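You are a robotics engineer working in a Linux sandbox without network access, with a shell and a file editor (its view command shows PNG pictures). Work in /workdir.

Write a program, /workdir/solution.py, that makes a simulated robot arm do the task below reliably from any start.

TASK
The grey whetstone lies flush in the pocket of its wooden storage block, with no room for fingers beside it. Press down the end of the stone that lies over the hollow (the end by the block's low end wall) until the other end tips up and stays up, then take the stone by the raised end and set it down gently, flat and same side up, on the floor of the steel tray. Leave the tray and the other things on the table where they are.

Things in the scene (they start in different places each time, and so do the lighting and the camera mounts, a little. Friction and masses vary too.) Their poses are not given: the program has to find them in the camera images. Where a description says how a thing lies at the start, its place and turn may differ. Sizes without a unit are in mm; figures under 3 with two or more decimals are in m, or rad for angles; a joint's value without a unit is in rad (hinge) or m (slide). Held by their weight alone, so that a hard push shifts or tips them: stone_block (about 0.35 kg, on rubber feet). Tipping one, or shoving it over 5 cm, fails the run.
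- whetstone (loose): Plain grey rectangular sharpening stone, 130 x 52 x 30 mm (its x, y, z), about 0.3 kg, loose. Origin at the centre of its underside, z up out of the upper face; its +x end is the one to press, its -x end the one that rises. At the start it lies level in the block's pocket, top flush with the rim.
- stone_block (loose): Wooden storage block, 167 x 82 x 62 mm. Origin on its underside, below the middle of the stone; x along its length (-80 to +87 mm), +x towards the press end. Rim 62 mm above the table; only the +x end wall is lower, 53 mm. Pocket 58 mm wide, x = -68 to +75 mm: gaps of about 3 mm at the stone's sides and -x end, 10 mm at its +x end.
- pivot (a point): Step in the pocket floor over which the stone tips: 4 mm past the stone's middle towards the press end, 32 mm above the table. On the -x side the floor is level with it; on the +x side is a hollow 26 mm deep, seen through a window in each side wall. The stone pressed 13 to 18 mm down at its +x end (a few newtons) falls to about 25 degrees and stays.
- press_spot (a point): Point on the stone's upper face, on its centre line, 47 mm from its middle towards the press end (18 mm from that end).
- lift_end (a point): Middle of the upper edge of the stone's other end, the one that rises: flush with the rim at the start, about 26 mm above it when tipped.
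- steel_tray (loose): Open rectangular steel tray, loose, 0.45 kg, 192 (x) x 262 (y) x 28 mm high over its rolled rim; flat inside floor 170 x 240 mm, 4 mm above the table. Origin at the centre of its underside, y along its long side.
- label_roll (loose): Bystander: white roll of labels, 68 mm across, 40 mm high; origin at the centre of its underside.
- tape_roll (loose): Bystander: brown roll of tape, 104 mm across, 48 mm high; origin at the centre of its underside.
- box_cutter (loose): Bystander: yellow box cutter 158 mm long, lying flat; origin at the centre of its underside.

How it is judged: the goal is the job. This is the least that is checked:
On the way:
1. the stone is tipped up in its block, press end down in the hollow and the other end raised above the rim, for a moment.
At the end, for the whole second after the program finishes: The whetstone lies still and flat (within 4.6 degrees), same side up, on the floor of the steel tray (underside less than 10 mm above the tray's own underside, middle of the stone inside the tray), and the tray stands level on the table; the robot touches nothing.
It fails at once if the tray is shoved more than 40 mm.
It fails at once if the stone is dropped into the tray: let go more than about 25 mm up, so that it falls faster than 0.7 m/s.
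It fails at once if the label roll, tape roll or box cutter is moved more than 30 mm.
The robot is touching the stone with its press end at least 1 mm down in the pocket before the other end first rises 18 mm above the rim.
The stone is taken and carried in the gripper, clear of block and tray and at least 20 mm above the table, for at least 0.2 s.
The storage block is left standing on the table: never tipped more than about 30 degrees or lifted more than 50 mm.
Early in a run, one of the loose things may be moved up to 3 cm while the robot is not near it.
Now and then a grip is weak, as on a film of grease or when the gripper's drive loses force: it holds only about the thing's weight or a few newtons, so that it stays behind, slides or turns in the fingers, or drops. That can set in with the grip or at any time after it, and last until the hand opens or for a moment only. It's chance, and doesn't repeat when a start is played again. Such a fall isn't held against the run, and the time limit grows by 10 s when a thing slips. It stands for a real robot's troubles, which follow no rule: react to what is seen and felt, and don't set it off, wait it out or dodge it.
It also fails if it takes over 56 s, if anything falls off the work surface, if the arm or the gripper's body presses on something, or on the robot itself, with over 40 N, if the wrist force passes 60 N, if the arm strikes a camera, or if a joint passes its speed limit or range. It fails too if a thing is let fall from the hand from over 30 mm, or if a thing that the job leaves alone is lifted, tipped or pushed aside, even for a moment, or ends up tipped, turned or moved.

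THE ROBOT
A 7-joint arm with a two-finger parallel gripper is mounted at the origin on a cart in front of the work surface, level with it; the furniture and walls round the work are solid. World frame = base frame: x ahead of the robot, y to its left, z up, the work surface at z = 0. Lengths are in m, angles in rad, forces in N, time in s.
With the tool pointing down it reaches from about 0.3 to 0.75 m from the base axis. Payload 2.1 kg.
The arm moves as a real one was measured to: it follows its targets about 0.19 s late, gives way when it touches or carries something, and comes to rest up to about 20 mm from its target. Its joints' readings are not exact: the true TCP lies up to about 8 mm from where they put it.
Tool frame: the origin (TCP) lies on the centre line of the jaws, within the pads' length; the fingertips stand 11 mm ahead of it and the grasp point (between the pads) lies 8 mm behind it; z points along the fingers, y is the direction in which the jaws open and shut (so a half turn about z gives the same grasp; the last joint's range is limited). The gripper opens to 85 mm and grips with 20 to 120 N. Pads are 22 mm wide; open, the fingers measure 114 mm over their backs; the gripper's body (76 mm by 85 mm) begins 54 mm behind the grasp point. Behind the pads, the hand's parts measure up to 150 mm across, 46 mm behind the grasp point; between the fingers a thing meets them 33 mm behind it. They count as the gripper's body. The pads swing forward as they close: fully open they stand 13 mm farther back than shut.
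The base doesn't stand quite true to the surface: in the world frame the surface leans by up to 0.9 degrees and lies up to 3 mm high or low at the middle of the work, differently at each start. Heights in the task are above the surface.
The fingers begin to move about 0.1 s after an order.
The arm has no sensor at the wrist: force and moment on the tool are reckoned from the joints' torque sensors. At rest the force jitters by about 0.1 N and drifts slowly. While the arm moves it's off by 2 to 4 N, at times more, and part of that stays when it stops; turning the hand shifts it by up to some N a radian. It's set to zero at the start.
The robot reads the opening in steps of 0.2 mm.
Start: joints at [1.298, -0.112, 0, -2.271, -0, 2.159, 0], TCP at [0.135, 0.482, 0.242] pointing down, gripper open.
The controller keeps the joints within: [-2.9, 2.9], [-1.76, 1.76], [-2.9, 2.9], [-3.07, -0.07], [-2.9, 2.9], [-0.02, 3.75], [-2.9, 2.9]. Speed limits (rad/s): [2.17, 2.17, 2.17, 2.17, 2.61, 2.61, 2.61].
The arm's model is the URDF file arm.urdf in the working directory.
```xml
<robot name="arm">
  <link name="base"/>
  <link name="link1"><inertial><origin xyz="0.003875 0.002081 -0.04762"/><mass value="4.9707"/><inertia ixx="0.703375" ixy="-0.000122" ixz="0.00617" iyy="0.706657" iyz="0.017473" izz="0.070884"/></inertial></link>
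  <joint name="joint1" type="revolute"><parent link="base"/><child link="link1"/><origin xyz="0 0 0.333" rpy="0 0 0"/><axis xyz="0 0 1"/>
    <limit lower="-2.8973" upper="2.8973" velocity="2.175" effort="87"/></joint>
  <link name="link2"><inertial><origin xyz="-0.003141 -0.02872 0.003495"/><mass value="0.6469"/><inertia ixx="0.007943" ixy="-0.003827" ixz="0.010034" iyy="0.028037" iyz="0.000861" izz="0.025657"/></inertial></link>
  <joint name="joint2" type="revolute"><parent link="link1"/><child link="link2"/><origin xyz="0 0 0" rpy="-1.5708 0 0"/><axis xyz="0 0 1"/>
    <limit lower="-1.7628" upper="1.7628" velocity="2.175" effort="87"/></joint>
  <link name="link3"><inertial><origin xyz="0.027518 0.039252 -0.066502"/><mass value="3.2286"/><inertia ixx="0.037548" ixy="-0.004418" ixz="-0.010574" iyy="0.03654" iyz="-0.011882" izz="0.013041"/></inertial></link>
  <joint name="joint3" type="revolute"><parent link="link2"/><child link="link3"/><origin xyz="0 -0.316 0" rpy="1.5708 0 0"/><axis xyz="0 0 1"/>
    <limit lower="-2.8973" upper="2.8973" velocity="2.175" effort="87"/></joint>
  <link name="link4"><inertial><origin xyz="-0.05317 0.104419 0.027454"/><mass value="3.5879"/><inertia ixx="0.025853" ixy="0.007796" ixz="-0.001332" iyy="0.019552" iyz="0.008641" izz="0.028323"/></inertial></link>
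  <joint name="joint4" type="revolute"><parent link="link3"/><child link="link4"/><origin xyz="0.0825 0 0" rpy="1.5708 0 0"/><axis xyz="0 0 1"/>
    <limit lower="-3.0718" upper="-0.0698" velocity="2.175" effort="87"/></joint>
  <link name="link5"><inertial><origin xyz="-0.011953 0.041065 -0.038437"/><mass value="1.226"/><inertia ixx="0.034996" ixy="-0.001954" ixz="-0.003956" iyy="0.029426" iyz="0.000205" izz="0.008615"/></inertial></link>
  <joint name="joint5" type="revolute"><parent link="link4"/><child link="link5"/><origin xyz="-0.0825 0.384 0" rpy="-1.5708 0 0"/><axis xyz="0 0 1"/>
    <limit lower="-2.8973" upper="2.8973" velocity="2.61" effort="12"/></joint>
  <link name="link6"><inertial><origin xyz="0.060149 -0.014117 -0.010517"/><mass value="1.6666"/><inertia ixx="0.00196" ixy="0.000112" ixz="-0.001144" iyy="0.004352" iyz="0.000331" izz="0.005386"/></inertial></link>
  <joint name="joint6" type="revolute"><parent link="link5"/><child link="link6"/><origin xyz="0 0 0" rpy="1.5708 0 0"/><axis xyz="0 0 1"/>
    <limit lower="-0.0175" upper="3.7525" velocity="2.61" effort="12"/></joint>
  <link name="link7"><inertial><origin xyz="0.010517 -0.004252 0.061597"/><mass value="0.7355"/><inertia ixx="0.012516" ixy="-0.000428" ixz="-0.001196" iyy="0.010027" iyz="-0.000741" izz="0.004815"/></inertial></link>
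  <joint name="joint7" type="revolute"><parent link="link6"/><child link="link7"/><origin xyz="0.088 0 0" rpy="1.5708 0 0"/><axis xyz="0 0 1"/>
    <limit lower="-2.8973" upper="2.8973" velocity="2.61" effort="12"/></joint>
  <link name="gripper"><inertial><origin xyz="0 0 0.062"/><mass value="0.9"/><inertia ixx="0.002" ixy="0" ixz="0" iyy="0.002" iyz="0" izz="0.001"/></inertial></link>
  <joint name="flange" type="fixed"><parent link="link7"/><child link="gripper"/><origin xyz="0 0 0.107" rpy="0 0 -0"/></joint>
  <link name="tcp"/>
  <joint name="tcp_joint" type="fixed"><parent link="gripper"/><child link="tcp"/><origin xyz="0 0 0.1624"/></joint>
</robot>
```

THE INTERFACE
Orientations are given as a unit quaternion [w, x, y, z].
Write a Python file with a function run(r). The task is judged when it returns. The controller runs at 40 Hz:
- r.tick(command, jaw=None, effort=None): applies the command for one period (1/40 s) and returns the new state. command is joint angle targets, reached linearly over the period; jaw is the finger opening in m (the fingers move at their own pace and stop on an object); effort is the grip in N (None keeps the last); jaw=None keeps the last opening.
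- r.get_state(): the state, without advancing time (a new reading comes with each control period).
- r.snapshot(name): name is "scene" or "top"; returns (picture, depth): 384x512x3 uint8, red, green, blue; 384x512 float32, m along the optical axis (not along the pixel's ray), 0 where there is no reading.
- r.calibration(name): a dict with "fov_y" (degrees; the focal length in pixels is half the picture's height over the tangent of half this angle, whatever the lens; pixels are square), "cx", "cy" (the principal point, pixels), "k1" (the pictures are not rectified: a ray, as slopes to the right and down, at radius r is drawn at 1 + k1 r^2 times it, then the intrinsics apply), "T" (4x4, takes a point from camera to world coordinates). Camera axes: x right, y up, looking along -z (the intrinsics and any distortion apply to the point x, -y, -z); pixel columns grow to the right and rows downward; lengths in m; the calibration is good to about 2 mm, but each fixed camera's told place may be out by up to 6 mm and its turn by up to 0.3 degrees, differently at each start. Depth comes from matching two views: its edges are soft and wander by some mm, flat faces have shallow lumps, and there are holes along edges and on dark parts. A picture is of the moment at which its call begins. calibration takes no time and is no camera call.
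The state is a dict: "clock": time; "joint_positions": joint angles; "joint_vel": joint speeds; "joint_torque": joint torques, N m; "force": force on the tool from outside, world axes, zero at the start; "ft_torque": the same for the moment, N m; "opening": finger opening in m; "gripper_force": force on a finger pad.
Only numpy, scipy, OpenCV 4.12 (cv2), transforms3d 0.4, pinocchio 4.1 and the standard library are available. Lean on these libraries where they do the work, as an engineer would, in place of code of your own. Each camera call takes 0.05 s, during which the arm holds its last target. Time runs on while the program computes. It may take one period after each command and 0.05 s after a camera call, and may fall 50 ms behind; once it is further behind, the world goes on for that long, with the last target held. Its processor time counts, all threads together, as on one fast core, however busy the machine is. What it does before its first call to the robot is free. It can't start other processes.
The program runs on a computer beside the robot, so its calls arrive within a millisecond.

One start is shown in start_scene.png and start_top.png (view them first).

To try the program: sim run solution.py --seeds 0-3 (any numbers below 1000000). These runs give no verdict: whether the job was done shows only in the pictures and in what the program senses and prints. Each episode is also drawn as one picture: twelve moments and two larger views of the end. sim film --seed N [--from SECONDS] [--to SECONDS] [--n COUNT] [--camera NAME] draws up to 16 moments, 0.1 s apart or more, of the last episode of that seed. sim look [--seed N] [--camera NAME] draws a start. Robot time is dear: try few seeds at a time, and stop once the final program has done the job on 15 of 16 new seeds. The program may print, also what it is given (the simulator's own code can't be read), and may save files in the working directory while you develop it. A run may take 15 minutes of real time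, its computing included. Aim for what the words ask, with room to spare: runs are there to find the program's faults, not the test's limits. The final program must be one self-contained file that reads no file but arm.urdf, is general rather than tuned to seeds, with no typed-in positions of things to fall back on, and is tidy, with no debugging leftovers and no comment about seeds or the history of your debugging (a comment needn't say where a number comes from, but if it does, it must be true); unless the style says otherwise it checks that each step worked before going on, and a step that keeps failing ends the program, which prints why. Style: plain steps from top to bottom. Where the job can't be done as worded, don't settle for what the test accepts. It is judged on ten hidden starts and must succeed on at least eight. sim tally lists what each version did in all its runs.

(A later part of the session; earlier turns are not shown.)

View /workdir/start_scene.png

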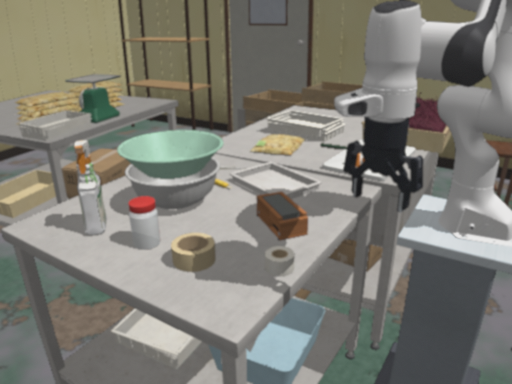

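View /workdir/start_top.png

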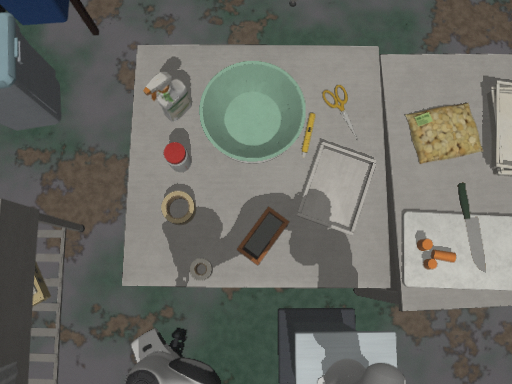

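```bash
cd /workdir; python3 a3.py 2 3.3 7 2; echo; python3 a3.py 3 5 19 3
```

View /workdir/pics/film_17_2.png

```text
 3.30 wait  354 [ 441.8  298.5   90.6] [ 0.8  0.1 -0.4] F [-1.1  0.6  0.4] M [-14.5   0.0  -9.2] 0.0 0.00 [ 2  3 -2  3 -1  0  1] 0.0 5
 3.35 move  361 [ 441.8  298.5   90.6] [ 0.8  0.1 -0.4] F [-0.9  0.7  0.4] M [-14.2  -2.3 -11.7] 0.0 0.00 [ 2  3 -2  3 -1  0  1] 0.0 1
 3.40 move  361 [ 441.8  298.5   90.6] [ 0.9  0.1 -0.4] F [-1.0  1.2  0.8] M [-18.6  -4.3 -12.2] 0.0 0.00 [ 2  3 -2  3 -1  0  1] 0.0 5
 3.45 move  361 [ 441.7  298.4   90.5] [ 0.8  0.0 -0.4] F [-1.0  1.3  0.7] M [-18.8  -7.9 -12.4] 0.0 0.00 [ 1  3 -2  3 -1  0  1] 0.01 5
 3.50 move  361 [ 441.7  298.3   90.3] [ 0.8 -0.1 -0.4] F [-0.5  1.5  0.2] M [-14.2 -18.2 -10.2] 0.0 0.00 [ 1  3 -2  3  0 -1  0] 0.06 5
 3.55 move  361 [ 441.7  298.1   89.8] [ 0.8 -0.3 -0.1] F [ 0.1  2.0  0.0] M [-10.2 -30.9 -10.8] 0.0 0.00 [ 0  2 -1  2  2 -1 -2] 0.09 5
 3.60 move  361 [ 441.7  297.9   89.1] [ 0.8 -0.5  0.1] F [ 0.1  1.5 -0.2] M [ -6.7 -25.3  -8.7] 0.0 0.00 [-1  1 -1  2  3 -2 -3] 0.09 5
 3.65 move  361 [ 441.8  297.7   88.4] [ 0.9 -0.7  0.4] F [-0.3  1.2 -0.3] M [-10.1 -19.3  -9.0] 0.0 0.00 [-1  0 -1  1  3 -1 -4] 0.08 5
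 3.70 move  361 [ 441.8  297.6   87.5] [ 0.8 -0.8  0.5] F [-0.4  1.1 -0.9] M [ -8.2 -24.1  -9.3] 0.0 0.00 [-1 -1 -1  1  2 -1 -4] 0.06 5
 3.75 move  361 [ 441.6  297.7   86.5] [ 0.7 -0.6  0.5] F [ 0.0  1.7 -1.2] M [ -6.0 -36.4 -12.5] 0.0 0.00 [-1 -1 -1  1  0 -1 -3] 0.04 1
 3.80 move  361 [ 441.5  298.0   85.5] [ 0.5 -0.3  0.5] F [-0.4  2.4 -1.4] M [-16.1 -41.1 -18.4] 0.0 0.00 [ 0 -1 -1  0 -1 -1 -2] 0.05 1
 3.85 move  361 [ 441.2  298.3   84.4] [ 0.2 -0.0  0.4] F [-0.6  2.3 -1.4] M [-17.7 -37.5 -16.5] 0.0 0.00 [ 1 -1 -1  0 -1  0  0] 0.05 1
 3.90 move  361 [ 440.9  298.7   83.3] [-0.0  0.3  0.3] F [-1.2  2.0 -0.3] M [-26.6 -21.2 -16.6] 0.0 0.00 [ 1  0 -1  0 -2  0  1] 0.05 1
 3.95 move  361 [ 440.7  298.9   82.1] [-0.2  0.5  0.1] F [-0.6  1.8 -0.1] M [-15.0 -20.6 -14.5] 0.0 0.00 [ 2  0  0  0 -2  0  2] 0.05 1
 4.00 move  361 [ 440.6  299.0   80.9] [-0.4  0.6 -0.1] F [-1.1  1.8 -0.4] M [-21.1 -20.9 -15.5] 0.0 0.00 [ 2  0 -1  0 -1  0  3] 0.05 1
 4.05 move  361 [ 440.6  299.0   79.8] [-0.3  0.6 -0.2] F [-1.5  1.9 -0.4] M [-28.2 -18.6 -18.1] 0.0 0.00 [ 2  1 -1  0 -1  0  3] 0.05 1
 4.10 move  361 [ 440.7  298.9   78.8] [-0.3  0.5 -0.2] F [-1.3  2.2 -1.4] M [-26.1 -29.9 -19.1] 0.0 0.00 [ 2  1 -1  0 -1  0  3] 0.05 1
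 4.15 move  361 [ 440.8  298.7   77.7] [-0.2  0.3 -0.3] F [-0.9  1.9 -0.9] M [-20.3 -25.7 -17.4] 0.0 0.00 [ 2  1 -1  0 -1  0  2] 0.05 1
 4.20 move  361 [ 440.8  298.5   76.8] [-0.1  0.1 -0.2] F [-1.3  0.9 -0.4] M [-14.8 -18.3 -14.0] 0.0 0.19 [ 1  1 -1  0 -1  0  2] 0.04 1
 4.25 move  361 [ 440.7  298.1   75.9] [-0.3 -0.3 -0.1] F [-2.2  0.4  0.7] M [ -9.9 -35.8 -15.2] 0.0 0.83 [ 1  0 -1  0 -1 -2  1] 0.03 6
 4.30 move  361 [ 440.5  297.8   75.3] [-0.4 -0.6  0.3] F [-3.1  0.2  1.6] M [-16.5 -38.6 -18.6] 0.0 1.16 [ 0 -1 -1  0 -1 -4  1] 0.03 6
 4.35 move  367 [ 440.4  297.5   70.4] [-0.1 -0.1 -0.3] F [-3.6  0.5  1.3] M [-28.6 -43.6 -23.6] 0.0 1.11 [ 0  0  0  0  1  0 -1] 0.03 6
 4.40 move  367 [ 440.2  297.2   69.9] [-0.2 -0.4 -0.8] F [-3.5 -0.2  1.2] M [-22.4 -42.7 -22.1] 0.0 1.17 [-1  2  1  0  2  0 -2] 0.03 4
 4.45 move  367 [ 440.1  297.1   69.7] [-0.4 -0.5 -1.0] F [-2.7  0.3 -0.5] M [-28.3 -22.0 -18.7] 0.0 0.55 [-1  2  1  0  2  0 -2] 0.0 1
 4.50 move  367 [ 440.2  297.2   70.0] [-0.3 -0.4 -1.0] F [-1.6  0.1 -0.8] M [-18.4 -21.9 -12.9] 0.0 0.36 [-2  2  1  0  4 -1 -4] 0.04 5
 4.55 move  367 [ 440.6  297.8   71.1] [ 0.1  0.1 -0.8] F [-1.7  1.4 -2.3] M [-22.3 -22.6 -18.7] 0.0 0.04 [-4  3  3  2  8 -1 -8] 0.07 1
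 4.60 move  367 [ 441.3  298.5   73.3] [ 0.8  0.8 -0.8] F [-1.7  0.8 -1.3] M [-21.2  -4.9 -14.7] 0.0 0.01 [ -6   4   5   3  11   1 -13] 0.11 1
 4.65 move  367 [ 442.3  299.3   76.5] [ 1.8  1.6 -0.8] F [-1.5 -0.1 -0.7] M [-12.3   6.6 -10.0] 0.0 0.00 [ -7   4   6   2  12   9 -14] 0.15 1
 4.70 move  367 [ 442.8  299.7   80.4] [ 2.2  1.9 -1.3] F [-1.6  0.5 -1.0] M [-18.6  -1.7 -14.8] 0.0 0.00 [ -7   5   6   0  12  15 -16] 0.18 1
 4.75 move  367 [ 442.7  299.8   84.6] [ 2.0  1.9 -1.9] F [-0.7  1.2 -0.3] M [-15.0 -16.0 -11.3] 0.0 0.00 [ -6   5   6  -2  11  18 -15] 0.22 5
 4.80 move  367 [ 442.2  299.6   89.0] [ 1.5  1.6 -2.4] F [-0.0  1.4  0.1] M [ -6.5 -22.6  -9.0] 0.0 0.00 [ -5   5   6  -3  10  19 -14] 0.27 5
 4.85 move  367 [ 441.7  299.4   93.6] [ 1.0  1.4 -2.6] F [ 0.1 -0.1  1.1] M [ 5.2  2.8  2.1] 0.0 0.00 [ -4   5   5  -4   9  18 -12] 0.29 5
 4.90 move  367 [ 441.3  299.3   98.3] [ 0.5  1.1 -2.7] F [-0.8  0.3  1.0] M [-10.1   2.9  -4.8] 0.0 0.00 [ -3   4   4  -4   8  16 -11] 0.28 5
 4.95 move  367 [ 441.0  299.3  102.8] [ 0.1  1.0 -2.5] F [-0.4 -0.8  0.1] M [ 7.0  4.0  2.6] 0.0 0.00 [ -3   4   4  -5   7  14 -10] 0.25 5
 5.00 move  367 [ 440.9  299.2  106.6] [-0.0  0.8 -2.1] F [-1.2 -1.1  0.6] M [-1.4 14.2  0.3] 0.0 0.00 [-2  3  3 -4  6 12 -9] 0.19 5
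 5.05 move  367 [ 440.9  299.0  109.3] [-0.0  0.6 -1.5] F [-0.7  0.2  1.1] M [-6.3 -0.0 -3.8] 0.0 0.00 [-2  2  3 -4  6 10 -8] 0.12 5
 5.10 move  367 [ 440.9  298.9  110.9] [-0.0  0.5 -0.9] F [-0.2  0.6  0.7] M [-5.9 -7.2 -3.3] 0.0 0.00 [-2  0  3 -4  5  8 -7] 0.06 5
 5.15 move  371 [ 441.0  298.8  111.6] [ 0.0  0.4 -0.3] F [-0.2  0.6  1.4] M [-7.8 -5.6 -5.6] 0.0 0.00 [-2 -1  2 -3  5  7 -7] 0.02 5
 5.20 move  371 [ 441.0  298.8  111.8] [ 0.1  0.4 -0.2] F [-0.0  0.9  1.0] M [-8.5 -6.3 -6.3] 0.0 0.00 [-2 -1  2 -3  5  6 -7] 0.0 3
 5.25 move  371 [ 441.0  298.8  111.8] [ 0.1  0.4 -0.2] F [-0.5  1.0  1.0] M [-11.7  -5.4  -9.5] 2.4 0.00 [-2 -1  2 -3  5  6 -7] 0.01 6
 5.30 move  371 [ 441.1  298.8  111.9] [ 0.1  0.3 -0.2] F [-0.3  0.9  1.0] M [-9.2 -7.0 -7.1] 9.6 0.00 [-3 -1  2 -2  5  5 -7] 0.01 6
 5.35 move  371 [ 441.0  298.8  111.9] [-0.3 -0.0 -0.2] F [-0.3  0.7  0.9] M [-8.5 -6.4 -7.0] 17.0 0.00 [-3  0  2  0  4  0 -6] 0.02 5
 5.40 move  371 [ 441.4  299.3  112.1] [-0.4 -0.4 -0.0] F [-0.4  0.4  1.5] M [-6.1  0.1 -4.1] 24.6 0.00 [-3  1  1  3  3 -7 -6] 0.17 5
 5.45 move  371 [ 442.7  300.1  112.6] [ 0.0 -0.9  0.2] F [-1.4 -0.4  1.2] M [-9.9 15.5 -5.1] 32.0 0.00 [ -2   2   0   6  -1 -12  -3] 0.3 5
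 5.50 move  371 [ 444.6  301.4  113.1] [ 0.7 -1.4  0.5] F [-1.1 -0.5  0.7] M [-7.3  5.3 -5.2] 39.5 0.00 [ -1   3  -2   8  -7 -14   4] 0.38 5
 5.55 move  371 [ 446.3  303.4  113.5] [ 1.1 -1.4  0.7] F [-0.2  0.2  0.3] M [ -0.9 -15.5  -4.5] 46.9 0.00 [  2   3  -4   8 -11 -13  11] 0.42 5
 5.60 move  371 [ 447.7  306.0  113.9] [ 1.0 -0.9  0.8] F [-2.6  0.6  0.2] M [-31.8  -0.9 -18.7] 54.3 0.00 [  4   3  -6   8 -11 -12  15] 0.45 5
 5.65 move  371 [ 448.6  308.8  114.0] [ 0.6 -0.3  0.6] F [-2.3  0.0 -0.7] M [-22.3  -5.3 -12.3] 61.7 0.00 [  6   2  -6   7 -10 -11  16] 0.45 5
 5.70 move  371 [ 449.5  311.6  114.0] [ 0.1  0.3  0.4] F [-2.0 -0.3  0.3] M [-17.0   1.0  -8.6] 68.8 0.00 [ 7  2 -6  6 -9 -9 15] 0.44 5
 5.75 move  371 [ 450.5  314.0  114.0] [-0.4  0.6  0.1] F [-1.2 -0.3  0.6] M [-7.5 -8.8 -1.5] 75.7 0.00 [ 7  2 -6  5 -7 -8 14] 0.44 5
 5.80 move  371 [ 451.7  316.2  114.1] [-0.7  0.6 -0.1] F [-1.2 -1.3 -0.0] M [ 1.4 -4.0  1.9] 82.2 0.00 [ 7  2 -5  4 -7 -7 13] 0.43 5
 5.85 move  371 [ 453.1  318.3  114.2] [-0.7  0.5 -0.3] F [-1.8 -1.2 -0.3] M [-4.9 -4.7 -0.4] 84.9 0.00 [ 7  2 -5  4 -6 -7 12] 0.43 5
 5.90 move  371 [ 454.6  320.2  114.3] [-0.6  0.3 -0.4] F [-2.3  0.2 -0.5] M [-23.5 -21.8 -13.8] 85.1 0.00 [ 6  2 -5  3 -6 -6 11] 0.44 4
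 5.95 move  371 [ 456.3  322.1  114.6] [-0.4  0.0 -0.4] F [-2.7  0.4 -0.6] M [-30.6 -24.2 -16.1] 85.1 0.00 [ 5  2 -5  3 -5 -6 10] 0.47 4
 6.00 move  371 [ 457.8  324.0  115.0] [-0.3 -0.2 -0.3] F [-3.6 -0.8 -0.3] M [-33.0  -2.9 -15.4] 85.1 0.00 [ 5  1 -5  3 -5 -6  9] 0.5 4
 6.05 move  371 [ 459.3  326.0  115.5] [-0.2 -0.4 -0.0] F [-1.2 -0.7 -0.2] M [ -5.5 -26.0  -1.7] 85.1 0.00 [ 4  0 -5  2 -5 -6  8] 0.54 4
 6.10 move  371 [ 460.6  328.1  116.1] [-0.3 -0.4  0.3] F [-1.4  0.0 -1.0] M [-12.1 -44.3  -6.3] 85.1 0.00 [ 4 -1 -5  2 -5 -6  8] 0.58 4
 6.15 move  371 [ 462.0  330.3  116.8] [-0.4 -0.4  0.7] F [-2.2 -0.1 -1.1] M [-20.2 -37.8 -10.1] 85.1 0.00 [ 4 -2 -5  1 -4 -6  7] 0.62 4
 6.20 move  371 [ 463.2  332.5  117.4] [-0.5 -0.3  1.0] F [-3.2  0.1 -1.0] M [-34.0 -35.8 -16.8] 85.1 0.00 [ 4 -3 -5  0 -4 -6  7] 0.67 4
 6.25 move  371 [ 464.5  334.8  118.0] [-0.7 -0.1  1.4] F [-2.7  0.2 -0.6] M [-29.9 -43.4 -14.6] 85.1 0.00 [ 4 -4 -5  0 -4 -6  7] 0.71 4
 6.30 move  371 [ 465.8  337.1  118.4] [-0.8 -0.0  1.5] F [-3.2  0.4 -1.5] M [-31.5 -45.3 -20.0] 85.1 0.00 [ 4 -5 -5 -1 -4 -6  7] 0.76 4
 6.35 move  371 [ 467.1  339.4  118.7] [-0.9  0.1  1.5] F [-3.4 -0.7 -1.8] M [-29.8 -31.2 -14.4] 85.1 0.00 [ 5 -5 -5 -1 -3 -5  7] 0.81 4
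 6.40 move  371 [ 468.6  341.6  118.8] [-0.9  0.2  1.4] F [-3.0  0.0 -0.3] M [-33.6 -38.8 -18.4] 85.1 0.00 [ 5 -4 -5 -1 -3 -5  6] 0.87 4
 6.45 move  371 [ 470.0  343.7  118.9] [-0.9  0.1  1.2] F [-1.9  0.2 -0.9] M [-18.1 -57.5  -9.8] 85.1 0.00 [ 5 -4 -5 -2 -3 -4  6] 0.92 4
 6.50 move  371 [ 471.2  345.5  118.8] [-1.1 -0.2  0.8] F [-0.5 -1.2 -1.3] M [  8.8 -56.2   4.9] 85.1 0.00 [ 6 -4 -5 -3 -2 -3  6] 0.94 4
 6.55 move  371 [ 472.2  347.1  118.6] [-1.4 -0.5  0.4] F [-0.1  0.2 -1.5] M [  3.1 -80.9   0.6] 85.1 0.00 [ 5 -4 -5 -4 -2 -2  4] 0.88 4
 6.60 move  371 [ 473.1  348.4  118.5] [-1.5 -0.9  0.0] F [ 0.0 -0.2 -1.8] M [  7.8 -76.4   2.8] 85.1 0.00 [ 4 -4 -4 -5  0 -1  2] 0.7 4
 6.65 move  371 [ 473.7  349.2  118.3] [-1.7 -1.1 -0.3] F [-0.0  0.2 -1.1] M [  3.7 -82.8  -0.6] 85.1 0.00 [ 2 -4 -2 -5  2  0 -2] 0.44 4
 6.70 move  371 [ 474.2  349.6  118.1] [-1.6 -1.3 -0.5] F [-0.9 -0.2 -0.9] M [ -4.1 -69.7  -3.5] 85.1 0.00 [ 0 -3  0 -6  3  1 -5] 0.2 6
 6.75 move  371 [ 474.4  349.7  118.1] [-1.4 -1.4 -0.6] F [-0.6 -0.1 -1.0] M [ -1.2 -76.4  -1.0] 85.1 0.00 [-2 -3  2 -5  2  1 -5] 0.05 0
 7.00 move  376 [ 475.2  350.2  118.8] [-0.7 -0.9  0.1] F [ 0.0  0.7 -0.8] M [  2.9 -91.2  -1.1] 85.1 0.00 [-3 -3  3 -3  2  0 -5] 0.0 3

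 5.02 move  361 [ 497.0  375.5   70.5] [ 0.2  0.3  0.5] F [-0.8  0.6  0.8] M [ 1.2  0.1  4.5] 0.0 0.06 [ 1  0  0  2 -1 -2  2] 0.05 5
 5.09 move  361 [ 497.4  375.1   68.5] [ 0.5 -0.1  0.0] F [-0.7 -0.5  0.5] M [ 14.6 -13.8   0.4] 0.0 0.00 [ 0  1 -1  2 -1 -1  2] 0.05 1
 5.17 move  361 [ 497.6  374.7   66.6] [ 0.8 -0.5 -0.4] F [-0.9 -0.8  0.6] M [ 19.7 -14.8   0.8] 0.0 0.00 [ 0  2 -1  2 -1 -1  2] 0.04 5
 5.24 move  361 [ 497.6  374.7   64.9] [ 0.8 -0.5 -0.6] F [-1.9 -0.8  1.0] M [35.8 -2.8  3.8] 0.0 0.00 [ 0  3 -1  2 -1 -1  2] 0.04 5
 5.32 move  367 [ 497.8  374.8   57.6] [ 0.1  0.1 -0.2] F [-3.3 -2.0  5.5] M [ 6.1  1.8  3.5] 0.0 1.82 [ 0  0  0  0  0  1  0] 0.01 5
 5.39 move  367 [ 497.8  374.9   57.8] [ 0.1  0.2 -0.1] F [-3.7 -2.4  4.2] M [ 17.0   7.2   6.0] 0.0 1.34 [ 0  0  0  0  0  1  0] 0.01 3
 5.47 move  367 [ 498.2  375.3   58.3] [ 0.5  0.6 -0.2] F [-2.4 -1.2  0.5] M [47.2 -2.0  3.3] -0.0 0.00 [-1  0  1 -1  3  6 -3] 0.04 3
 5.54 move  367 [ 498.7  376.1   60.1] [ 1.1  1.4 -1.1] F [-2.9 -0.4 -0.1] M [ 52.1  11.9   7.4] 0.0 0.00 [-4  1  4 -3  9 14 -8] 0.09 5
 5.62 move  367 [ 499.0  376.5   64.2] [ 1.5  1.7 -2.5] F [-2.5 -0.7 -0.2] M [ 51.7   6.1   7.6] 0.0 0.00 [-6  4  6 -1 10 15 -9] 0.13 1
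 5.69 move  367 [ 499.2  376.4   70.3] [ 1.8  1.5 -3.5] F [-2.2 -0.7  0.1] M [ 43.6   1.4   5.1] 0.0 0.00 [ -7   7   6   0  10  15 -11] 0.17 1
 5.77 move  367 [ 499.2  376.2   77.4] [ 1.9  1.3 -3.8] F [-2.2 -1.9  0.7] M [ 56.4 -17.1  -0.9] 0.0 0.00 [ -6   9   5   2   9  13 -13] 0.19 1
 5.84 move  367 [ 499.1  376.3   85.4] [ 1.9  1.3 -3.2] F [-2.8 -1.3  0.6] M [ 61.0   0.3   3.3] 0.0 0.00 [ -5   8   4   3   8  10 -13] 0.2 1
 5.92 move  367 [ 498.9  376.4   93.7] [ 1.8  1.4 -2.3] F [-3.7  0.3  0.3] M [ 56.1  38.4  19.0] 0.0 0.00 [ -4   7   3   4   7   8 -11] 0.2 1
 5.99 move  367 [ 498.7  376.6  101.6] [ 1.7  1.5 -1.5] F [-3.0 -0.3  0.7] M [ 52.4  18.9  11.9] 0.0 0.00 [ -4   6   3   4   6   6 -10] 0.18 1
 6.07 move  367 [ 498.4  376.5  107.6] [ 1.5  1.4 -1.0] F [-2.6 -0.1  0.5] M [ 47.8  20.2  10.7] 0.0 0.00 [-3  5  2  4  5  5 -8] 0.11 1
 6.14 move  367 [ 498.1  376.3  110.5] [ 1.3  1.2 -0.8] F [-2.2  0.0  0.3] M [ 36.0  14.4   8.3] 0.0 0.00 [-3  4  2  4  5  3 -7] 0.05 5
 6.22 move  371 [ 498.0  376.2  111.1] [ 1.1  1.1 -0.9] F [-1.8 -0.2 -0.1] M [ 32.0   7.9   7.8] 0.0 0.00 [-3  4  2  4  4  3 -6] 0.01 6
 6.29 move  371 [ 498.0  376.2  111.1] [ 1.1  1.0 -0.9] F [-1.7 -0.1 -0.2] M [ 32.4   6.3   4.8] 0.0 0.00 [-3  4  2  3  4  3 -6] 0.0 6
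 6.37 move  371 [ 498.0  376.1  111.1] [ 1.1  0.9 -0.9] F [-1.5 -0.2 -0.5] M [ 34.4   2.8   4.8] 9.6 0.00 [-3  4  2  3  4  3 -6] 0.04 4
 6.44 move  371 [ 497.9  375.1  111.1] [ 0.6  0.5 -0.9] F [-2.1 -0.3 -0.1] M [ 40.7   7.7   8.2] 20.8 0.00 [-3  2  2  1  3  4 -6] 0.17 4
 6.52 move  371 [ 498.4  372.9  111.6] [-0.2 -0.0 -0.7] F [-3.7 -0.9 -0.7] M [ 79.2  10.7   9.6] 32.0 0.00 [-3 -1  3 -3  3  4 -6] 0.34 4
 6.59 move  371 [ 500.7  369.3  112.5] [-0.5 -0.4 -0.2] F [-3.1 -0.2 -0.5] M [ 59.7  12.1  11.3] 43.3 0.00 [-5 -2  4 -3  2  1 -6] 0.5 4
 6.67 move  371 [ 504.3  364.3  113.7] [-0.7 -0.6  0.3] F [-2.9 -0.3 -0.4] M [ 57.5   1.0  10.9] 54.3 0.00 [-6 -2  6  0  1 -4 -6] 0.68 4
 6.74 move  371 [ 508.9  357.9  114.9] [-0.8 -1.1  0.7] F [-0.8  0.1 -0.4] M [ 20.5 -26.1   4.4] 65.3 0.00 [-8 -2  6  2  0 -9 -5] 0.76 4
 6.82 move  371 [ 514.1  351.3  115.8] [-0.7 -1.3  0.7] F [-1.7 -0.2  0.8] M [ 29.2 -33.1   5.2] 75.7 0.00 [ -8  -2   7   4   0 -12  -4] 0.77 4
 6.89 move  371 [ 519.5  345.1  116.6] [-0.5 -1.0  0.7] F [-1.9  0.2  0.8] M [ 27.1 -36.6   9.1] 84.5 0.00 [ -7  -1   6   5  -1 -12  -2] 0.75 4
 6.97 move  371 [ 524.7  339.3  117.3] [-0.3 -0.6  0.5] F [-2.8 -0.1  0.3] M [ 44.8 -39.3  10.0] 85.1 0.00 [ -6   0   6   5   0 -10  -1] 0.69 4
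 7.04 move  371 [ 529.1  334.1  117.8] [-0.4 -0.1  0.3] F [-3.2 -0.2  0.2] M [ 49.3 -43.1   9.5] 85.1 0.00 [-4  1  5  5  0 -9  0] 0.56 4
 7.12 move  371 [ 532.4  330.1  118.3] [-0.5  0.2  0.2] F [-3.5 -0.6 -0.3] M [ 62.3 -47.3  10.1] 85.1 0.00 [-2  1  3  4  0 -7  2] 0.38 4
 7.19 move  371 [ 534.5  327.8  118.8] [-0.5  0.5  0.4] F [-3.9  0.3  0.6] M [ 47.8 -42.4  13.2] 85.1 0.00 [ 0  1  1  4  0 -7  3] 0.19 4
 7.27 move  371 [ 535.5  326.7  119.2] [-0.5  0.6  0.6] F [-4.8  0.3  0.4] M [ 64.4 -32.4  17.6] 85.1 0.00 [ 2  1 -1  3  1 -6  2] 0.06 4
 7.34 move  371 [ 535.6  326.5  119.4] [-0.7  0.8  0.7] F [-4.8  0.4  0.2] M [ 67.6 -32.6  19.1] 85.1 0.00 [ 3  1 -1  3  2 -6  1] 0.01 5
 7.62 move  376 [ 535.5  326.5  119.2] [-0.7  0.7  0.5] F [-4.6  0.2  0.2] M [ 62.7 -35.3  18.0] 85.1 0.00 [ 3  1 -1  3  2 -5  1] 0.0 4
 7.69 move  376 [ 535.5  326.4  119.1] [-0.7  0.7  0.5] F [-4.8  0.4  0.7] M [ 67.9 -34.7  18.5] 85.1 0.00 [ 3  0 -1  2  2 -5  1] 0.01 1
 7.77 move  376 [ 535.5  325.9  117.9] [-1.0  0.6  0.2] F [-4.7  0.7  0.7] M [ 59.7 -33.3  19.1] 85.1 0.00 [ 3 -1 -2 -2  2  0  3] 0.07 1
 7.84 move  376 [ 535.8  324.1  115.2] [-1.5 -0.3  0.1] F [-4.1  0.2 -0.1] M [ 56.0 -40.6  12.8] 85.1 0.00 [ 4 -3 -3 -4  1  0  5] 0.08 1
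 7.92 move  376 [ 537.3  322.3  111.8] [-1.2 -0.7  0.6] F [-3.0 -0.7 -0.3] M [ 57.8 -65.3   8.8] 85.1 0.00 [ 5 -2 -4 -2 -1 -3  6] 0.12 5
 7.99 move  376 [ 539.2  320.9  108.2] [-0.4 -0.7  1.1] F [-2.9 -1.0  0.6] M [ 57.5 -79.1   2.2] 85.1 0.00 [ 6 -1 -5 -1 -3 -4  7] 0.14 5
 8.07 move  376 [ 541.0  319.5  104.4] [ 0.2 -0.5  1.3] F [-2.5  0.7  1.3] M [ 21.4 -64.6   7.4] 85.1 0.00 [ 6  0 -5  1 -5 -4  8] 0.15 5
< truncated lines 112-147 >
...[-0.3 -1.8  0.6] M [ 78.2 -68.0  17.3] 52.1 7.15 [-1  4  0  8 -2 -2  1] 0.01 5
10.84 wait  392 [ 550.2  311.9   78.7] [ 2.1  1.0  0.8] F [-0.2 -1.8  0.5] M [ 82.4 -66.2  16.9] 52.1 7.19 [-1  4  0  7 -2 -2  1] 0.0 3
10.92 wait  392 [ 550.2  311.8   78.7] [ 2.1  1.0  0.8] F [-0.0 -1.8  0.5] M [ 86.1 -67.6  18.2] 52.1 7.23 [-1  4  0  7 -2 -2  1] 0.0 1
10.99 wait  392 [ 550.2  311.8   78.7] [ 2.0  1.0  0.8] F [ 0.4 -1.8  0.4] M [ 81.5 -70.2  18.1] 52.1 7.25 [-1  4  0  7 -2 -2  1] 0.0 6
11.07 wait  392 [ 550.2  311.9   78.7] [ 2.1  1.0  0.8] F [ 0.1 -1.7  0.5] M [ 87.8 -67.4  17.9] 52.1 7.28 [-1  4  0  7 -2 -2  1] 0.0 5
11.14 wait  392 [ 550.1  311.8   78.7] [ 2.0  1.0  0.7] F [ 0.4 -1.6  0.4] M [ 85.7 -69.0  19.7] 52.1 7.31 [-1  3  0  7 -2 -1  1] 0.01 5
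11.22 wait  392 [ 550.1  311.8   78.7] [ 2.0  1.0  0.8] F [ 0.4 -1.3  0.5] M [ 85.2 -65.1  20.3] 52.1 7.35 [-1  3  0  6 -2 -1  1] 0.0 5
11.29 wait  392 [ 550.1  311.7   78.7] [ 2.0  0.9  0.8] F [ 0.6 -1.3  0.7] M [ 86.5 -68.8  18.1] 52.1 7.39 [-1  3  0  6 -2 -1  1] 0.0 4
11.37 wait  392 [ 550.1  311.8   78.7] [ 2.0  0.9  0.8] F [ 0.8 -1.4  0.7] M [ 88.4 -71.2  19.9] 52.1 7.42 [-1  3  0  6 -2 -1  1] 0.0 5
11.44 wait  394 [ 550.0  311.8   78.6] [ 1.9  0.9  0.7] F [ 0.6 -1.6  0.6] M [ 95.0 -70.3  21.3] 52.1 7.44 [-1  3  0  6 -2 -1  1] 0.0 5
11.52 wait  394 [ 550.2  311.8   78.7] [ 2.1  0.9  0.8] F [ 0.9 -1.2  0.7] M [ 93.7 -79.7  20.0] 51.6 21.11 [-1  3  0  6 -2 -1  1] 0.01 4
11.59 wait  394 [ 550.1  311.8   78.7] [ 2.0  1.0  0.8] F [ 0.8 -1.2  0.7] M [ 95.7 -70.5  20.7] 51.6 21.12 [-1  3  0  6 -2 -1  1] 0.0 1
11.67 wait  394 [ 550.2  311.8   78.7] [ 2.1  0.9  0.8] F [ 0.8 -1.0 -0.0] M [ 96.7 -82.6  24.7] 51.6 20.38 [-1  3  0  6 -2 -1  1] 0.01 4
11.74 wait  396 [ 550.2  311.7   78.7] [ 2.1  0.9  0.8] F [-0.8 -1.6 -0.9] M [ 78.7 -91.1   8.2] 51.9 8.32 [-1  3  0  6 -2 -1  1] 0.0 3
11.82 wait  396 [ 550.1  311.6   78.6] [ 1.9  0.8  0.7] F [-0.3 -1.3 -0.2] M [  76.7 -102.4    3.5] 51.9 6.25 [-1  3  0  6 -2 -1  1] 0.0 5
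11.89 wait  396 [ 550.0  311.7   78.6] [ 1.9  0.8  0.7] F [-0.4 -1.3 -0.3] M [ 76.2 -99.7   4.3] 51.9 6.15 [-1  3  0  6 -2 -1  1] 0.0 4
11.97 wait  396 [ 550.0  311.7   78.6] [ 1.9  0.8  0.7] F [-0.4 -1.2 -0.2] M [ 75.1 -99.9   3.8] 51.9 6.11 [-1  3  0  6 -2 -1  1] 0.0 1
12.04 move  399 [ 550.1  311.6   78.6] [ 2.0  0.8  0.7] F [-0.5 -1.4 -0.2] M [  78.6 -102.2    2.9] 51.9 6.11 [-1  3  0  6 -2 -1  1] 0.0 2
12.12 move  399 [ 550.0  311.6   78.8] [ 1.8  0.8  0.9] F [-0.5 -1.4 -1.5] M [ 72.6 -90.2   6.3] 51.9 6.06 [-1  2  0  5 -1  0  1] 0.03 4
12.19 move  399 [ 549.9  311.8   79.3] [ 1.7  1.1  1.2] F [-1.4 -1.1 -1.3] M [ 60.2 -89.9   4.6] 51.9 5.18 [ 0  1 -1  3  1  2  2] 0.09 4
12.27 move  399 [ 550.2  311.5   80.1] [ 1.5  1.4  1.3] F [-1.8 -0.9 -1.7] M [ 65.8 -85.2   8.0] 51.9 4.67 [ 3 -1 -4  0  2  7  3] 0.24 6
12.34 move  399 [ 550.7  310.6   81.4] [ 1.1  1.6  1.1] F [-0.9 -0.4 -2.6] M [ 48.2 -96.9  -6.4] 48.7 103.33 [ 6 -1 -6 -2  3  9  4] 0.43 6
12.42 move  399 [ 550.3  308.3   81.9] [-0.7  1.0 -0.4] F [-1.7 -0.8 -3.6] M [ 75.1 -73.0   9.7] 48.5 103.35 [ 8  1 -6 -4  3  6  5] 0.55 6
12.49 move  399 [ 551.0  305.8   82.3] [-1.5  0.5 -2.6] F [-1.5 -0.3 -4.2] M [ 77.7 -51.3  18.6] 48.5 103.37 [ 9  4 -7 -4  3  6  6] 0.65 6
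12.57 move  399 [ 552.4  303.1   83.1] [-1.9 -0.0 -4.4] F [-1.9 -0.3 -4.1] M [ 70.1 -39.6  17.3] 48.5 103.38 [ 9  7 -6 -6  4  9  6] 0.68 6
12.64 move  399 [ 554.3  300.6   84.7] [-1.6 -0.4 -5.4] F [-3.4 -1.2 -2.8] M [ 88.8 -32.6  12.9] 48.5 103.38 [ 8  7 -6 -8  3 14  4] 0.7 6
12.72 move  399 [ 556.4  297.8   87.3] [-1.2 -1.1 -5.5] F [-2.2 -1.0 -2.9] M [ 65.7 -30.6   9.1] 48.5 103.37 [  7   6  -6 -11   2  17   2] 0.7 6
12.79 move  399 [ 558.3  295.1   90.8] [-1.0 -1.8 -4.6] F [-3.1 -0.4 -3.5] M [ 67.9   3.7  14.4] 48.5 103.37 [  5   3  -5 -11   2  16   0] 0.7 6
12.87 move  399 [ 560.0  292.7   94.9] [-1.0 -2.0 -3.1] F [-3.4 -1.1 -2.2] M [ 71.1   1.9   7.6] 48.5 103.37 [  4   0  -5 -11   1  13  -2] 0.68 6
12.94 move  399 [ 561.4  290.9   98.7] [-1.2 -1.8 -1.8] F [-2.2 -1.8 -2.9] M [64.5 -7.8  2.7] 48.5 103.38 [  4  -2  -4 -11   0  10  -3] 0.61 6
13.02 move  399 [ 562.7  289.7  101.8] [-1.2 -1.3 -0.9] F [-2.2 -1.1 -3.3] M [ 59.6  13.9   9.7] 48.5 103.38 [  3  -4  -3 -10   0   8  -4] 0.46 6
13.09 move  399 [ 563.8  289.1  103.5] [-1.0 -0.8 -0.6] F [-1.3 -1.3 -3.4] M [ 49.7   3.3   2.3] 48.5 103.39 [ 1 -4  0 -8  0  7 -5] 0.26 6
13.17 move  399 [ 564.3  288.7  104.2] [-0.9 -0.7 -0.6] F [-2.4 -1.7 -2.4] M [ 63.6   9.4   2.6] 48.5 103.38 [-2 -3  2 -7  0  6 -5] 0.1 0
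13.24 move  399 [ 564.6  288.3  104.4] [-0.8 -0.9 -0.6] F [-2.9 -1.8 -3.1] M [ 71.2  20.4   5.6] 48.5 103.38 [-3 -3  3 -6 -1  5 -4] 0.01 5
13.42 move  406 [ 564.6  288.2  104.4] [-0.8 -1.0 -0.6] F [-3.3 -1.2 -2.9] M [ 71.7  19.5   4.9] 48.5 103.38 [-3 -3  3 -7 -2  5 -4] 0.0 2
13.49 move  406 [ 564.5  288.2  104.4] [-0.8 -0.9 -0.6] F [-3.1 -1.1 -2.8] M [ 67.9  19.7   7.3] 48.5 103.38 [-3 -3  3 -6 -2  5 -4] 0.0 5
13.57 move  406 [ 564.5  287.9  104.4] [-0.8 -0.4 -0.6] F [-3.5 -0.5 -3.0] M [ 71.3  29.4   7.6] 48.5 103.38 [-3 -2  3 -5 -1  4 -4] 0.02 5
13.64 move  406 [ 564.5  285.9  104.3] [-0.3  0.8 -0.7] F [-1.5  0.9 -2.8] M [ 27.5  17.4   6.4] 48.5 103.38 [-2  0  3 -1  2  3 -3] 0.05 3
13.72 move  406 [ 564.1  280.4  104.0] [ 0.3  2.0 -1.0] F [-1.9  1.0 -3.8] M [ 55.2  22.3   6.8] 48.5 103.39 [-2  4  3  4  6  1 -1] 0.17 3
13.79 move  406 [ 562.4  270.1  103.8] [ 0.2  2.4 -1.2] F [-0.9  0.6 -3.8] M [ 30.1   5.5   1.4] 48.5 103.38 [-3  7  4 10  8 -7 -1] 0.32 3
13.87 move  406 [ 560.6  256.1  103.9] [ 0.4  1.9 -1.1] F [-1.7 -0.0 -3.4] M [ 41.7  16.5   6.1] 48.5 103.38 [ -3   9   3  14   8 -13  -1] 0.42 3
13.94 move  406 [ 559.0  240.5  104.1] [ 1.0  1.0 -0.9] F [-2.1 -0.2 -3.7] M [ 51.6  26.0   9.2] 48.5 103.38 [ -4  10   2  15   7 -14  -2] 0.45 3
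14.02 move  406 [ 557.2  224.7  104.4] [ 1.4  0.0 -0.6] F [-3.3 -1.8 -4.3] M [ 93.0  18.4   5.4] 48.5 103.38 [ -4   8   1  13   6 -12  -3] 0.45 3
14.09 move  406 [ 554.9  209.2  104.6] [ 1.3 -0.6 -0.4] F [-1.0 -0.6 -2.4] M [ 25.7   7.7   4.5] 48.5 103.37 [ -5   7   1  11   5 -10  -3] 0.43 3
14.17 move  406 [ 552.3  194.2  104.7] [ 0.9 -0.7 -0.3] F [ 0.3 -1.0 -2.3] M [  7.9 -17.0  -6.1] 48.5 103.37 [-4  5  1  8  5 -9 -3] 0.4 3
14.24 move  406 [ 549.6  179.6  104.6] [ 0.4 -0.4 -0.4] F [-2.5 -0.2 -3.6] M [ 52.5  28.3   9.3] 48.5 103.37 [-3  4  1  6  4 -7 -3] 0.38 3
14.32 move  406 [ 547.0  165.3  104.6] [ 0.0  0.1 -0.4] F [-2.0  1.9 -2.3] M [ 10.5  54.7  18.4] 48.5 103.37 [-2  3  1  5  4 -6 -2] 0.35 3
14.39 move  406 [ 544.6  150.7  104.6] [-0.1  0.5 -0.4] F [-2.0 -0.1 -1.6] M [ 27.8  22.2   9.6] 48.5 103.36 [-1  3  1  4  4 -5 -1] 0.32 3
14.47 move  406 [ 542.4  136.1  104.6] [-0.1  0.7 -0.4] F [-1.7 -0.1 -3.6] M [ 37.7  17.2   4.8] 48.5 103.36 [-1  2  1  3  3 -4 -1] 0.3 3
14.54 move  406 [ 540.3  121.1  104.6] [-0.1  0.6 -0.4] F [-3.1 -0.4 -3.3] M [ 61.3  29.5   9.1] 48.5 103.36 [ 0  2  1  3  3 -4 -1] 0.28 3
14.62 move  406 [ 538.1  106.0  104.7] [ 0.0  0.4 -0.3] F [-1.8  0.6 -2.7] M [ 26.1  31.1   8.3] 48.5 103.36 [ 0  2  1  3  3 -3 -1] 0.27 6
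14.69 move  406 [ 536.0   90.9  104.7] [ 0.1  0.2 -0.3] F [-2.0 -1.0 -3.9] M [ 56.1   8.3   1.3] 48.5 103.36 [-1  2  0  2  3 -3 -1] 0.28 6
14.77 move  406 [ 533.7   75.9  104.8] [ 0.1  0.1 -0.2] F [-2.9  1.2 -3.8] M [ 42.9  55.4  20.7] 48.5 103.35 [-1  2  0  2  2 -2 -1] 0.28 6
14.84 move  406 [ 531.5   61.0  104.9] [ 0.0  0.1 -0.1] F [-2.8 -1.1 -3.3] M [ 63.9  15.5   3.6] 48.5 103.35 [-1  1  0  2  2 -2 -1] 0.29 6
14.92 move  406 [ 529.3   46.7  104.9] [-0.0  0.3 -0.1] F [-3.1 -0.9 -2.9] M [ 59.2  29.9   9.5] 48.5 103.35 [ 0  1  0  1  2 -2 -1] 0.28 6
14.99 move  406 [ 527.3   34.3  105.0] [-0.1  0.6 -0.0] F [-3.3 -0.5 -2.6] M [ 47.8  43.4  16.5] 48.5 103.35 [ 0  0  0  1  2 -1 -1] 0.24 6
15.07 move  406 [ 525.7   25.1  104.9] [-0.3  0.7 -0.1] F [-3.6  0.8 -2.7] M [ 37.2  75.1  26.1] 48.5 103.35 [ 0  0  1  0  2 -1 -2] 0.17 6
15.14 move  406 [ 524.8   19.5  104.9] [-0.5  0.6 -0.1] F [-3.9 -1.0 -2.5] M [ 65.3  44.4  15.4] 48.5 103.35 [ 0 -1  1 -1  3  0 -3] 0.09 6
15.22 move  406 [ 524.3   17.1  104.9] [-0.6  0.5 -0.1] F [-4.4 -0.5 -2.8] M [ 70.2  48.5  16.8] 48.5 103.35 [-1 -1  1 -1  3 -1 -3] 0.02 0
15.39 move  408 [ 524.3   16.8  104.9] [-0.5  0.5 -0.1] F [-3.3  0.5 -2.7] M [ 50.8  42.4  13.1] 48.5 103.36 [-1 -1  1 -1  3 -1 -2] 0.0 2
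15.47 move  408 [ 524.3   16.7  104.9] [-0.5  0.5 -0.1] F [-3.3  0.5 -2.4] M [ 49.7  42.0  15.0] 48.5 103.36 [-1 -1  1 -1  3 -1 -2] 0.0 4
15.54 move  408 [ 524.3   16.6  104.8] [-0.5  0.4  0.1] F [-3.4  0.2 -1.6] M [ 54.4  47.1  16.9] 48.5 103.36 [-1 -1  1 -1  2 -1 -4] 0.05 4
15.62 move  408 [ 523.8   16.3  103.3] [-1.0  0.0  0.5] F [-3.2  0.7 -1.5] M [ 46.9  43.0  14.1] 48.5 103.36 [-2 -4  1 -3  2 -1 -9] 0.09 1
15.69 move  408 [ 523.7   15.2   99.6] [-1.1 -1.0  1.5] F [-2.8 -0.7 -1.4] M [ 51.8  24.9   5.6] 48.5 103.37 [-1 -6 -1 -3 -4 -3 -5] 0.17 5
15.77 move  408 [ 523.9   14.8   93.7] [-0.9 -1.5  2.5] F [-2.7  0.5 -2.0] M [ 40.3  40.3  14.2] 48.5 103.37 [  2  -8  -4  -3 -11  -4   4] 0.22 5
15.84 move  408 [ 524.0   15.5   86.5] [-0.8 -0.8  2.8] F [-3.6  0.9 -2.3] M [ 52.2  57.2  20.4] 48.5 103.37 [  3  -9  -4  -3 -12  -4   8] 0.25 4
15.92 move  408 [ 524.2   16.4   78.8] [-0.6  0.1  2.5] F [-3.3  1.3 -1.4] M [ 39.1  57.5  19.5] 48.5 103.37 [  4  -8  -4  -3 -10  -3   7] 0.27 4
15.99 move  408 [ 524.4   17.0   70.6] [-0.4  0.7  1.9] F [-2.8 -0.4 -0.4] M [ 38.1  20.9   7.1] 48.5 103.37 [ 4 -6 -3 -2 -7 -2  6] 0.26 1
16.07 move  408 [ 524.3   16.9   62.3] [-0.5  0.7  1.1] F [-3.3 -0.0 -1.8] M [ 53.6  34.1  11.4] 48.5 103.37 [ 4 -4 -2 -2 -6 -1  5] 0.26 1
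16.14 move  408 [ 524.2   16.6   54.5] [-0.6  0.3  0.5] F [-2.9 -0.3 -3.1] M [ 52.1  25.1   9.0] 48.5 103.37 [ 3 -3 -2 -2 -5  0  4] 0.23 1
16.22 move  408 [ 524.0   16.1   48.5] [-0.9 -0.2  0.1] F [-1.3 -1.8 -2.9] M [ 37.7 -15.7  -5.7] 48.5 103.36 [ 2 -2 -2 -3 -4  1  3] 0.14 4
16.29 move  408 [ 523.9   15.7   45.3] [-0.9 -0.5 -0.3] F [-1.0 -1.5 -3.9] M [ 35.5 -14.0  -5.2] 48.5 103.37 [ 0 -1  0 -4 -4  3  1] 0.05 5
16.37 wait  409 [ 523.8   15.4   44.6] [-1.1 -0.8 -0.4] F [-1.6 -1.4 -3.5] M [37.0 -4.1 -2.3] 48.5 103.37 [ 0 -1  0 -4 -4  3  1] 0.01 5
16.44 wait  409 [ 523.9   15.5   44.6] [-1.0 -0.8 -0.4] F [-1.3 -0.8 -3.3] M [34.3 -2.3 -1.6] 48.5 103.37 [ 0 -1  0 -3 -4  3  1] 0.0 5
16.52 wait  409 [ 523.9   15.5   44.6] [-0.9 -0.8 -0.4] F [-1.1 -0.9 -3.2] M [33.5 -5.4 -3.5] 48.5 103.38 [ 0 -1  0 -3 -4  2  1] 0.0 4
16.59 move  411 [ 523.9   15.5   44.6] [-0.9 -0.8 -0.4] F [-1.1 -0.7 -3.1] M [33.5 -1.0 -0.3] 48.5 103.37 [ 0 -1  0 -3 -4  3  1] 0.0 3
16.67 move  411 [ 523.9   15.5   44.7] [-0.9 -0.7 -0.3] F [-1.2 -0.8 -3.4] M [34.3 -1.9 -1.8] 48.5 103.38 [ 0 -1  0 -3 -4  2  1] 0.0 3
16.74 move  411 [ 524.1   15.7   44.5] [-0.7 -0.6 -0.1] F [-1.5 -1.5 -2.9] M [44.2 -7.4 -1.1] 48.5 103.38 [-2 -2  1 -4 -1  3 -2] 0.03 1
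16.82 move  411 [ 524.3   16.1   43.7] [-0.5 -0.2  0.2] F [-1.9 -1.4 -3.2] M [57.2 -6.6 -3.6] 48.5 103.38 [-4 -3  3 -4  4  3 -9] 0.05 1
16.89 move  411 [ 524.3   15.9   42.6] [-0.5 -0.4  0.6] F [-2.1 -1.8 -3.0] M [60.5 -5.1 -2.8] 48.5 103.38 [-4 -4  2 -3  3  1 -9] 0.05 1
16.97 move  411 [ 524.2   15.6   41.3] [-0.6 -0.6  0.8] F [-1.7 -2.0 -2.9] M [ 55.7 -12.5  -3.4] 48.5 103.38 [-2 -4  0 -3 -1  0 -5] 0.05 1
17.04 move  411 [ 524.1   15.9   39.8] [-0.7 -0.4  0.8] F [-2.2 -1.8 -3.8] M [67.5 -4.0 -1.3] 48.5 103.38 [ 1 -4 -1 -3 -2  0 -3] 0.05 1
17.12 move  411 [ 524.1   16.4   38.1] [-0.8  0.1  0.6] F [-2.0 -0.7 -3.3] M [ 48.5   8.0   1.6] 48.5 103.38 [ 2 -3 -1 -3 -2  0  0] 0.06 1
17.19 move  411 [ 524.1   16.9   36.4] [-0.7  0.6  0.4] F [-2.6 -0.9 -3.9] M [ 66.4  12.2   3.7] 48.5 103.38 [ 2 -3 -1 -3 -2  1  3] 0.06 1
17.27 move  411 [ 524.1   17.0   34.6] [-0.7  0.7  0.1] F [-2.5 -1.1 -3.5] M [ 64.3   5.3   0.8] 48.5 103.40 [ 2 -2  0 -2 -2  1  5] 0.06 1
17.34 wait  414 [ 524.6   16.9   34.0] [ 0.3 -0.0  0.1] F [-2.8 -0.6 -2.3] M [ 62.1  12.3   4.5] 48.5 103.52 [-1  0  0  0  1  0 -1] 0.05 4
17.42 wait  414 [ 525.0   16.9   33.9] [ 0.6 -0.1  0.0] F [-2.9 -0.8 -1.2] M [ 74.2   2.5   9.4] 48.5 103.74 [-3  1  2  1  4  1 -4] 0.0 4
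17.49 wait  416 [ 524.9   16.9   33.8] [ 0.6 -0.1 -0.0] F [-2.7 -1.2 -1.2] M [ 65.2  11.9   2.7] 48.5 103.74 [-2  1  2  1  4  1 -4] 0.0 4
17.57 wait  416 [ 525.0   16.9   33.9] [ 0.6 -0.1  0.0] F [-2.7 -1.0 -1.4] M [ 67.7   9.7   3.5] 48.5 103.74 [-3  1  2  1  4  1 -4] 0.0 6
17.64 wait  416 [ 524.9   16.9   33.7] [ 0.5 -0.1 -0.1] F [-2.9 -1.3 -1.1] M [70.2 -2.8  3.4] 58.1 0.00 [-2  1  2  1  4  1 -4] 0.01 5
17.72 wait  416 [ 524.9   16.8   33.7] [ 0.5 -0.1 -0.1] F [-2.5 -1.1 -1.1] M [66.1 -1.6  4.3] 68.8 0.00 [-3  1  2  1  4  1 -4] 0.0 5
17.79 wait  416 [ 524.9   16.8   33.8] [ 0.6 -0.1 -0.1] F [-2.7 -0.9 -0.9] M [ 68.1   2.6   4.5] 77.6 0.00 [-3  1  2  1  4  1 -4] 0.0 0
17.87 wait  416 [ 524.9   16.8   33.7] [ 0.5 -0.1 -0.1] F [-2.5 -0.7 -1.1] M [ 63.9   1.6   3.7] 78.0 0.00 [-3  1  2  1  4  1 -4] 0.0 0
17.94 wait  416 [ 524.9   16.8   33.7] [ 0.5 -0.1 -0.1] F [-2.8 -0.8 -1.2] M [ 69.6   1.4   3.6] 78.0 0.00 [-3  1  2  1  4  1 -4] 0.0 1
18.02 move  417 [ 524.9   16.8   33.7] [ 0.5 -0.1 -0.1] F [-2.7 -0.9 -1.1] M [ 67.2   0.4   4.1] 78.0 0.00 [-3  1  2  1  4  1 -4] 0.0 5
18.09 move  417 [ 524.9   16.8   33.7] [ 0.5 -0.1 -0.1] F [-2.5 -1.0 -1.1] M [63.2 -1.4  5.1] 78.0 0.00 [-3  1  2  1  4  1 -4] 0.0 0
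18.17 move  417 [ 525.0   17.2   33.9] [ 0.6  0.3 -0.5] F [-2.4 -0.9 -1.1] M [53.8 -3.1  4.2] 78.0 0.00 [-4  1  3  1  7  2 -7] 0.03 0
18.24 move  417 [ 525.6   17.5   35.5] [ 1.2  0.6 -1.3] F [-1.9  0.3 -0.7] M [ 31.0   9.5   7.5] 78.0 0.00 [ -6   3   7   0  12   9 -14] 0.17 4
18.32 move  417 [ 526.3   17.2   40.3] [ 1.9  0.3 -2.2] F [-2.6  0.6 -1.4] M [ 40.9  24.8  13.8] 78.0 0.00 [ -7   6   8   0  12  13 -14] 0.2 1
18.39 move  417 [ 527.1   17.0   48.8] [ 2.7  0.2 -2.7] F [-2.6  0.2 -0.8] M [ 43.1  17.1  11.4] 78.0 0.00 [ -6   9   7   3  10  13 -12] 0.31 1
18.47 move  417 [ 527.5   17.0   59.7] [ 3.0  0.2 -2.7] F [-3.4 -0.2 -0.3] M [ 64.5  19.9  10.8] 78.0 0.00 [ -5  11   6   5   9  12 -10] 0.37 1
18.54 move  417 [ 527.5   17.0   71.6] [ 3.0  0.3 -2.3] F [-2.3 -0.5 -1.6] M [ 57.7   3.3   5.4] 78.0 0.00 [-4 10  5  5  7  9 -8] 0.39 1
18.62 move  417 [ 527.4   17.0   83.7] [ 2.8  0.5 -1.5] F [-3.2  0.4 -1.1] M [ 57.8  28.7  15.3] 78.0 0.00 [-3  8  4  5  6  7 -7] 0.4 1
18.69 move  417 [ 527.0   17.0   95.8] [ 2.3  0.5 -0.8] F [-1.2 -1.8  0.8] M [ 39.0 -31.0  -6.9] 78.0 0.00 [-2  6  3  4  5  6 -6] 0.4 1
18.77 move  417 [ 526.2   16.8  107.3] [ 1.4  0.4 -0.6] F [-2.5  0.7 -0.7] M [ 44.0  28.3  15.4] 78.0 0.00 [-1  3  2  1  5  5 -5] 0.37 1
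18.84 move  417 [ 525.1   16.5  117.0] [ 0.3  0.2 -0.7] F [-1.6  0.2  0.8] M [ 24.9   8.1   8.5] 78.0 0.00 [-1  1  1 -2  4  5 -5] 0.29 1
18.92 move  417 [ 524.1   16.3  123.7] [-0.7  0.0 -0.8] F [-3.0  0.7  0.5] M [ 45.0  33.4  16.5] 78.0 0.00 [ 0 -1  0 -4  3  5 -4] 0.18 1
18.99 move  417 [ 523.5   16.2  127.3] [-1.3 -0.0 -0.7] F [-2.7  0.9  0.4] M [ 36.3  33.3  15.0] 78.0 0.00 [ 0 -3  0 -6  2  4 -3] 0.07 1
```

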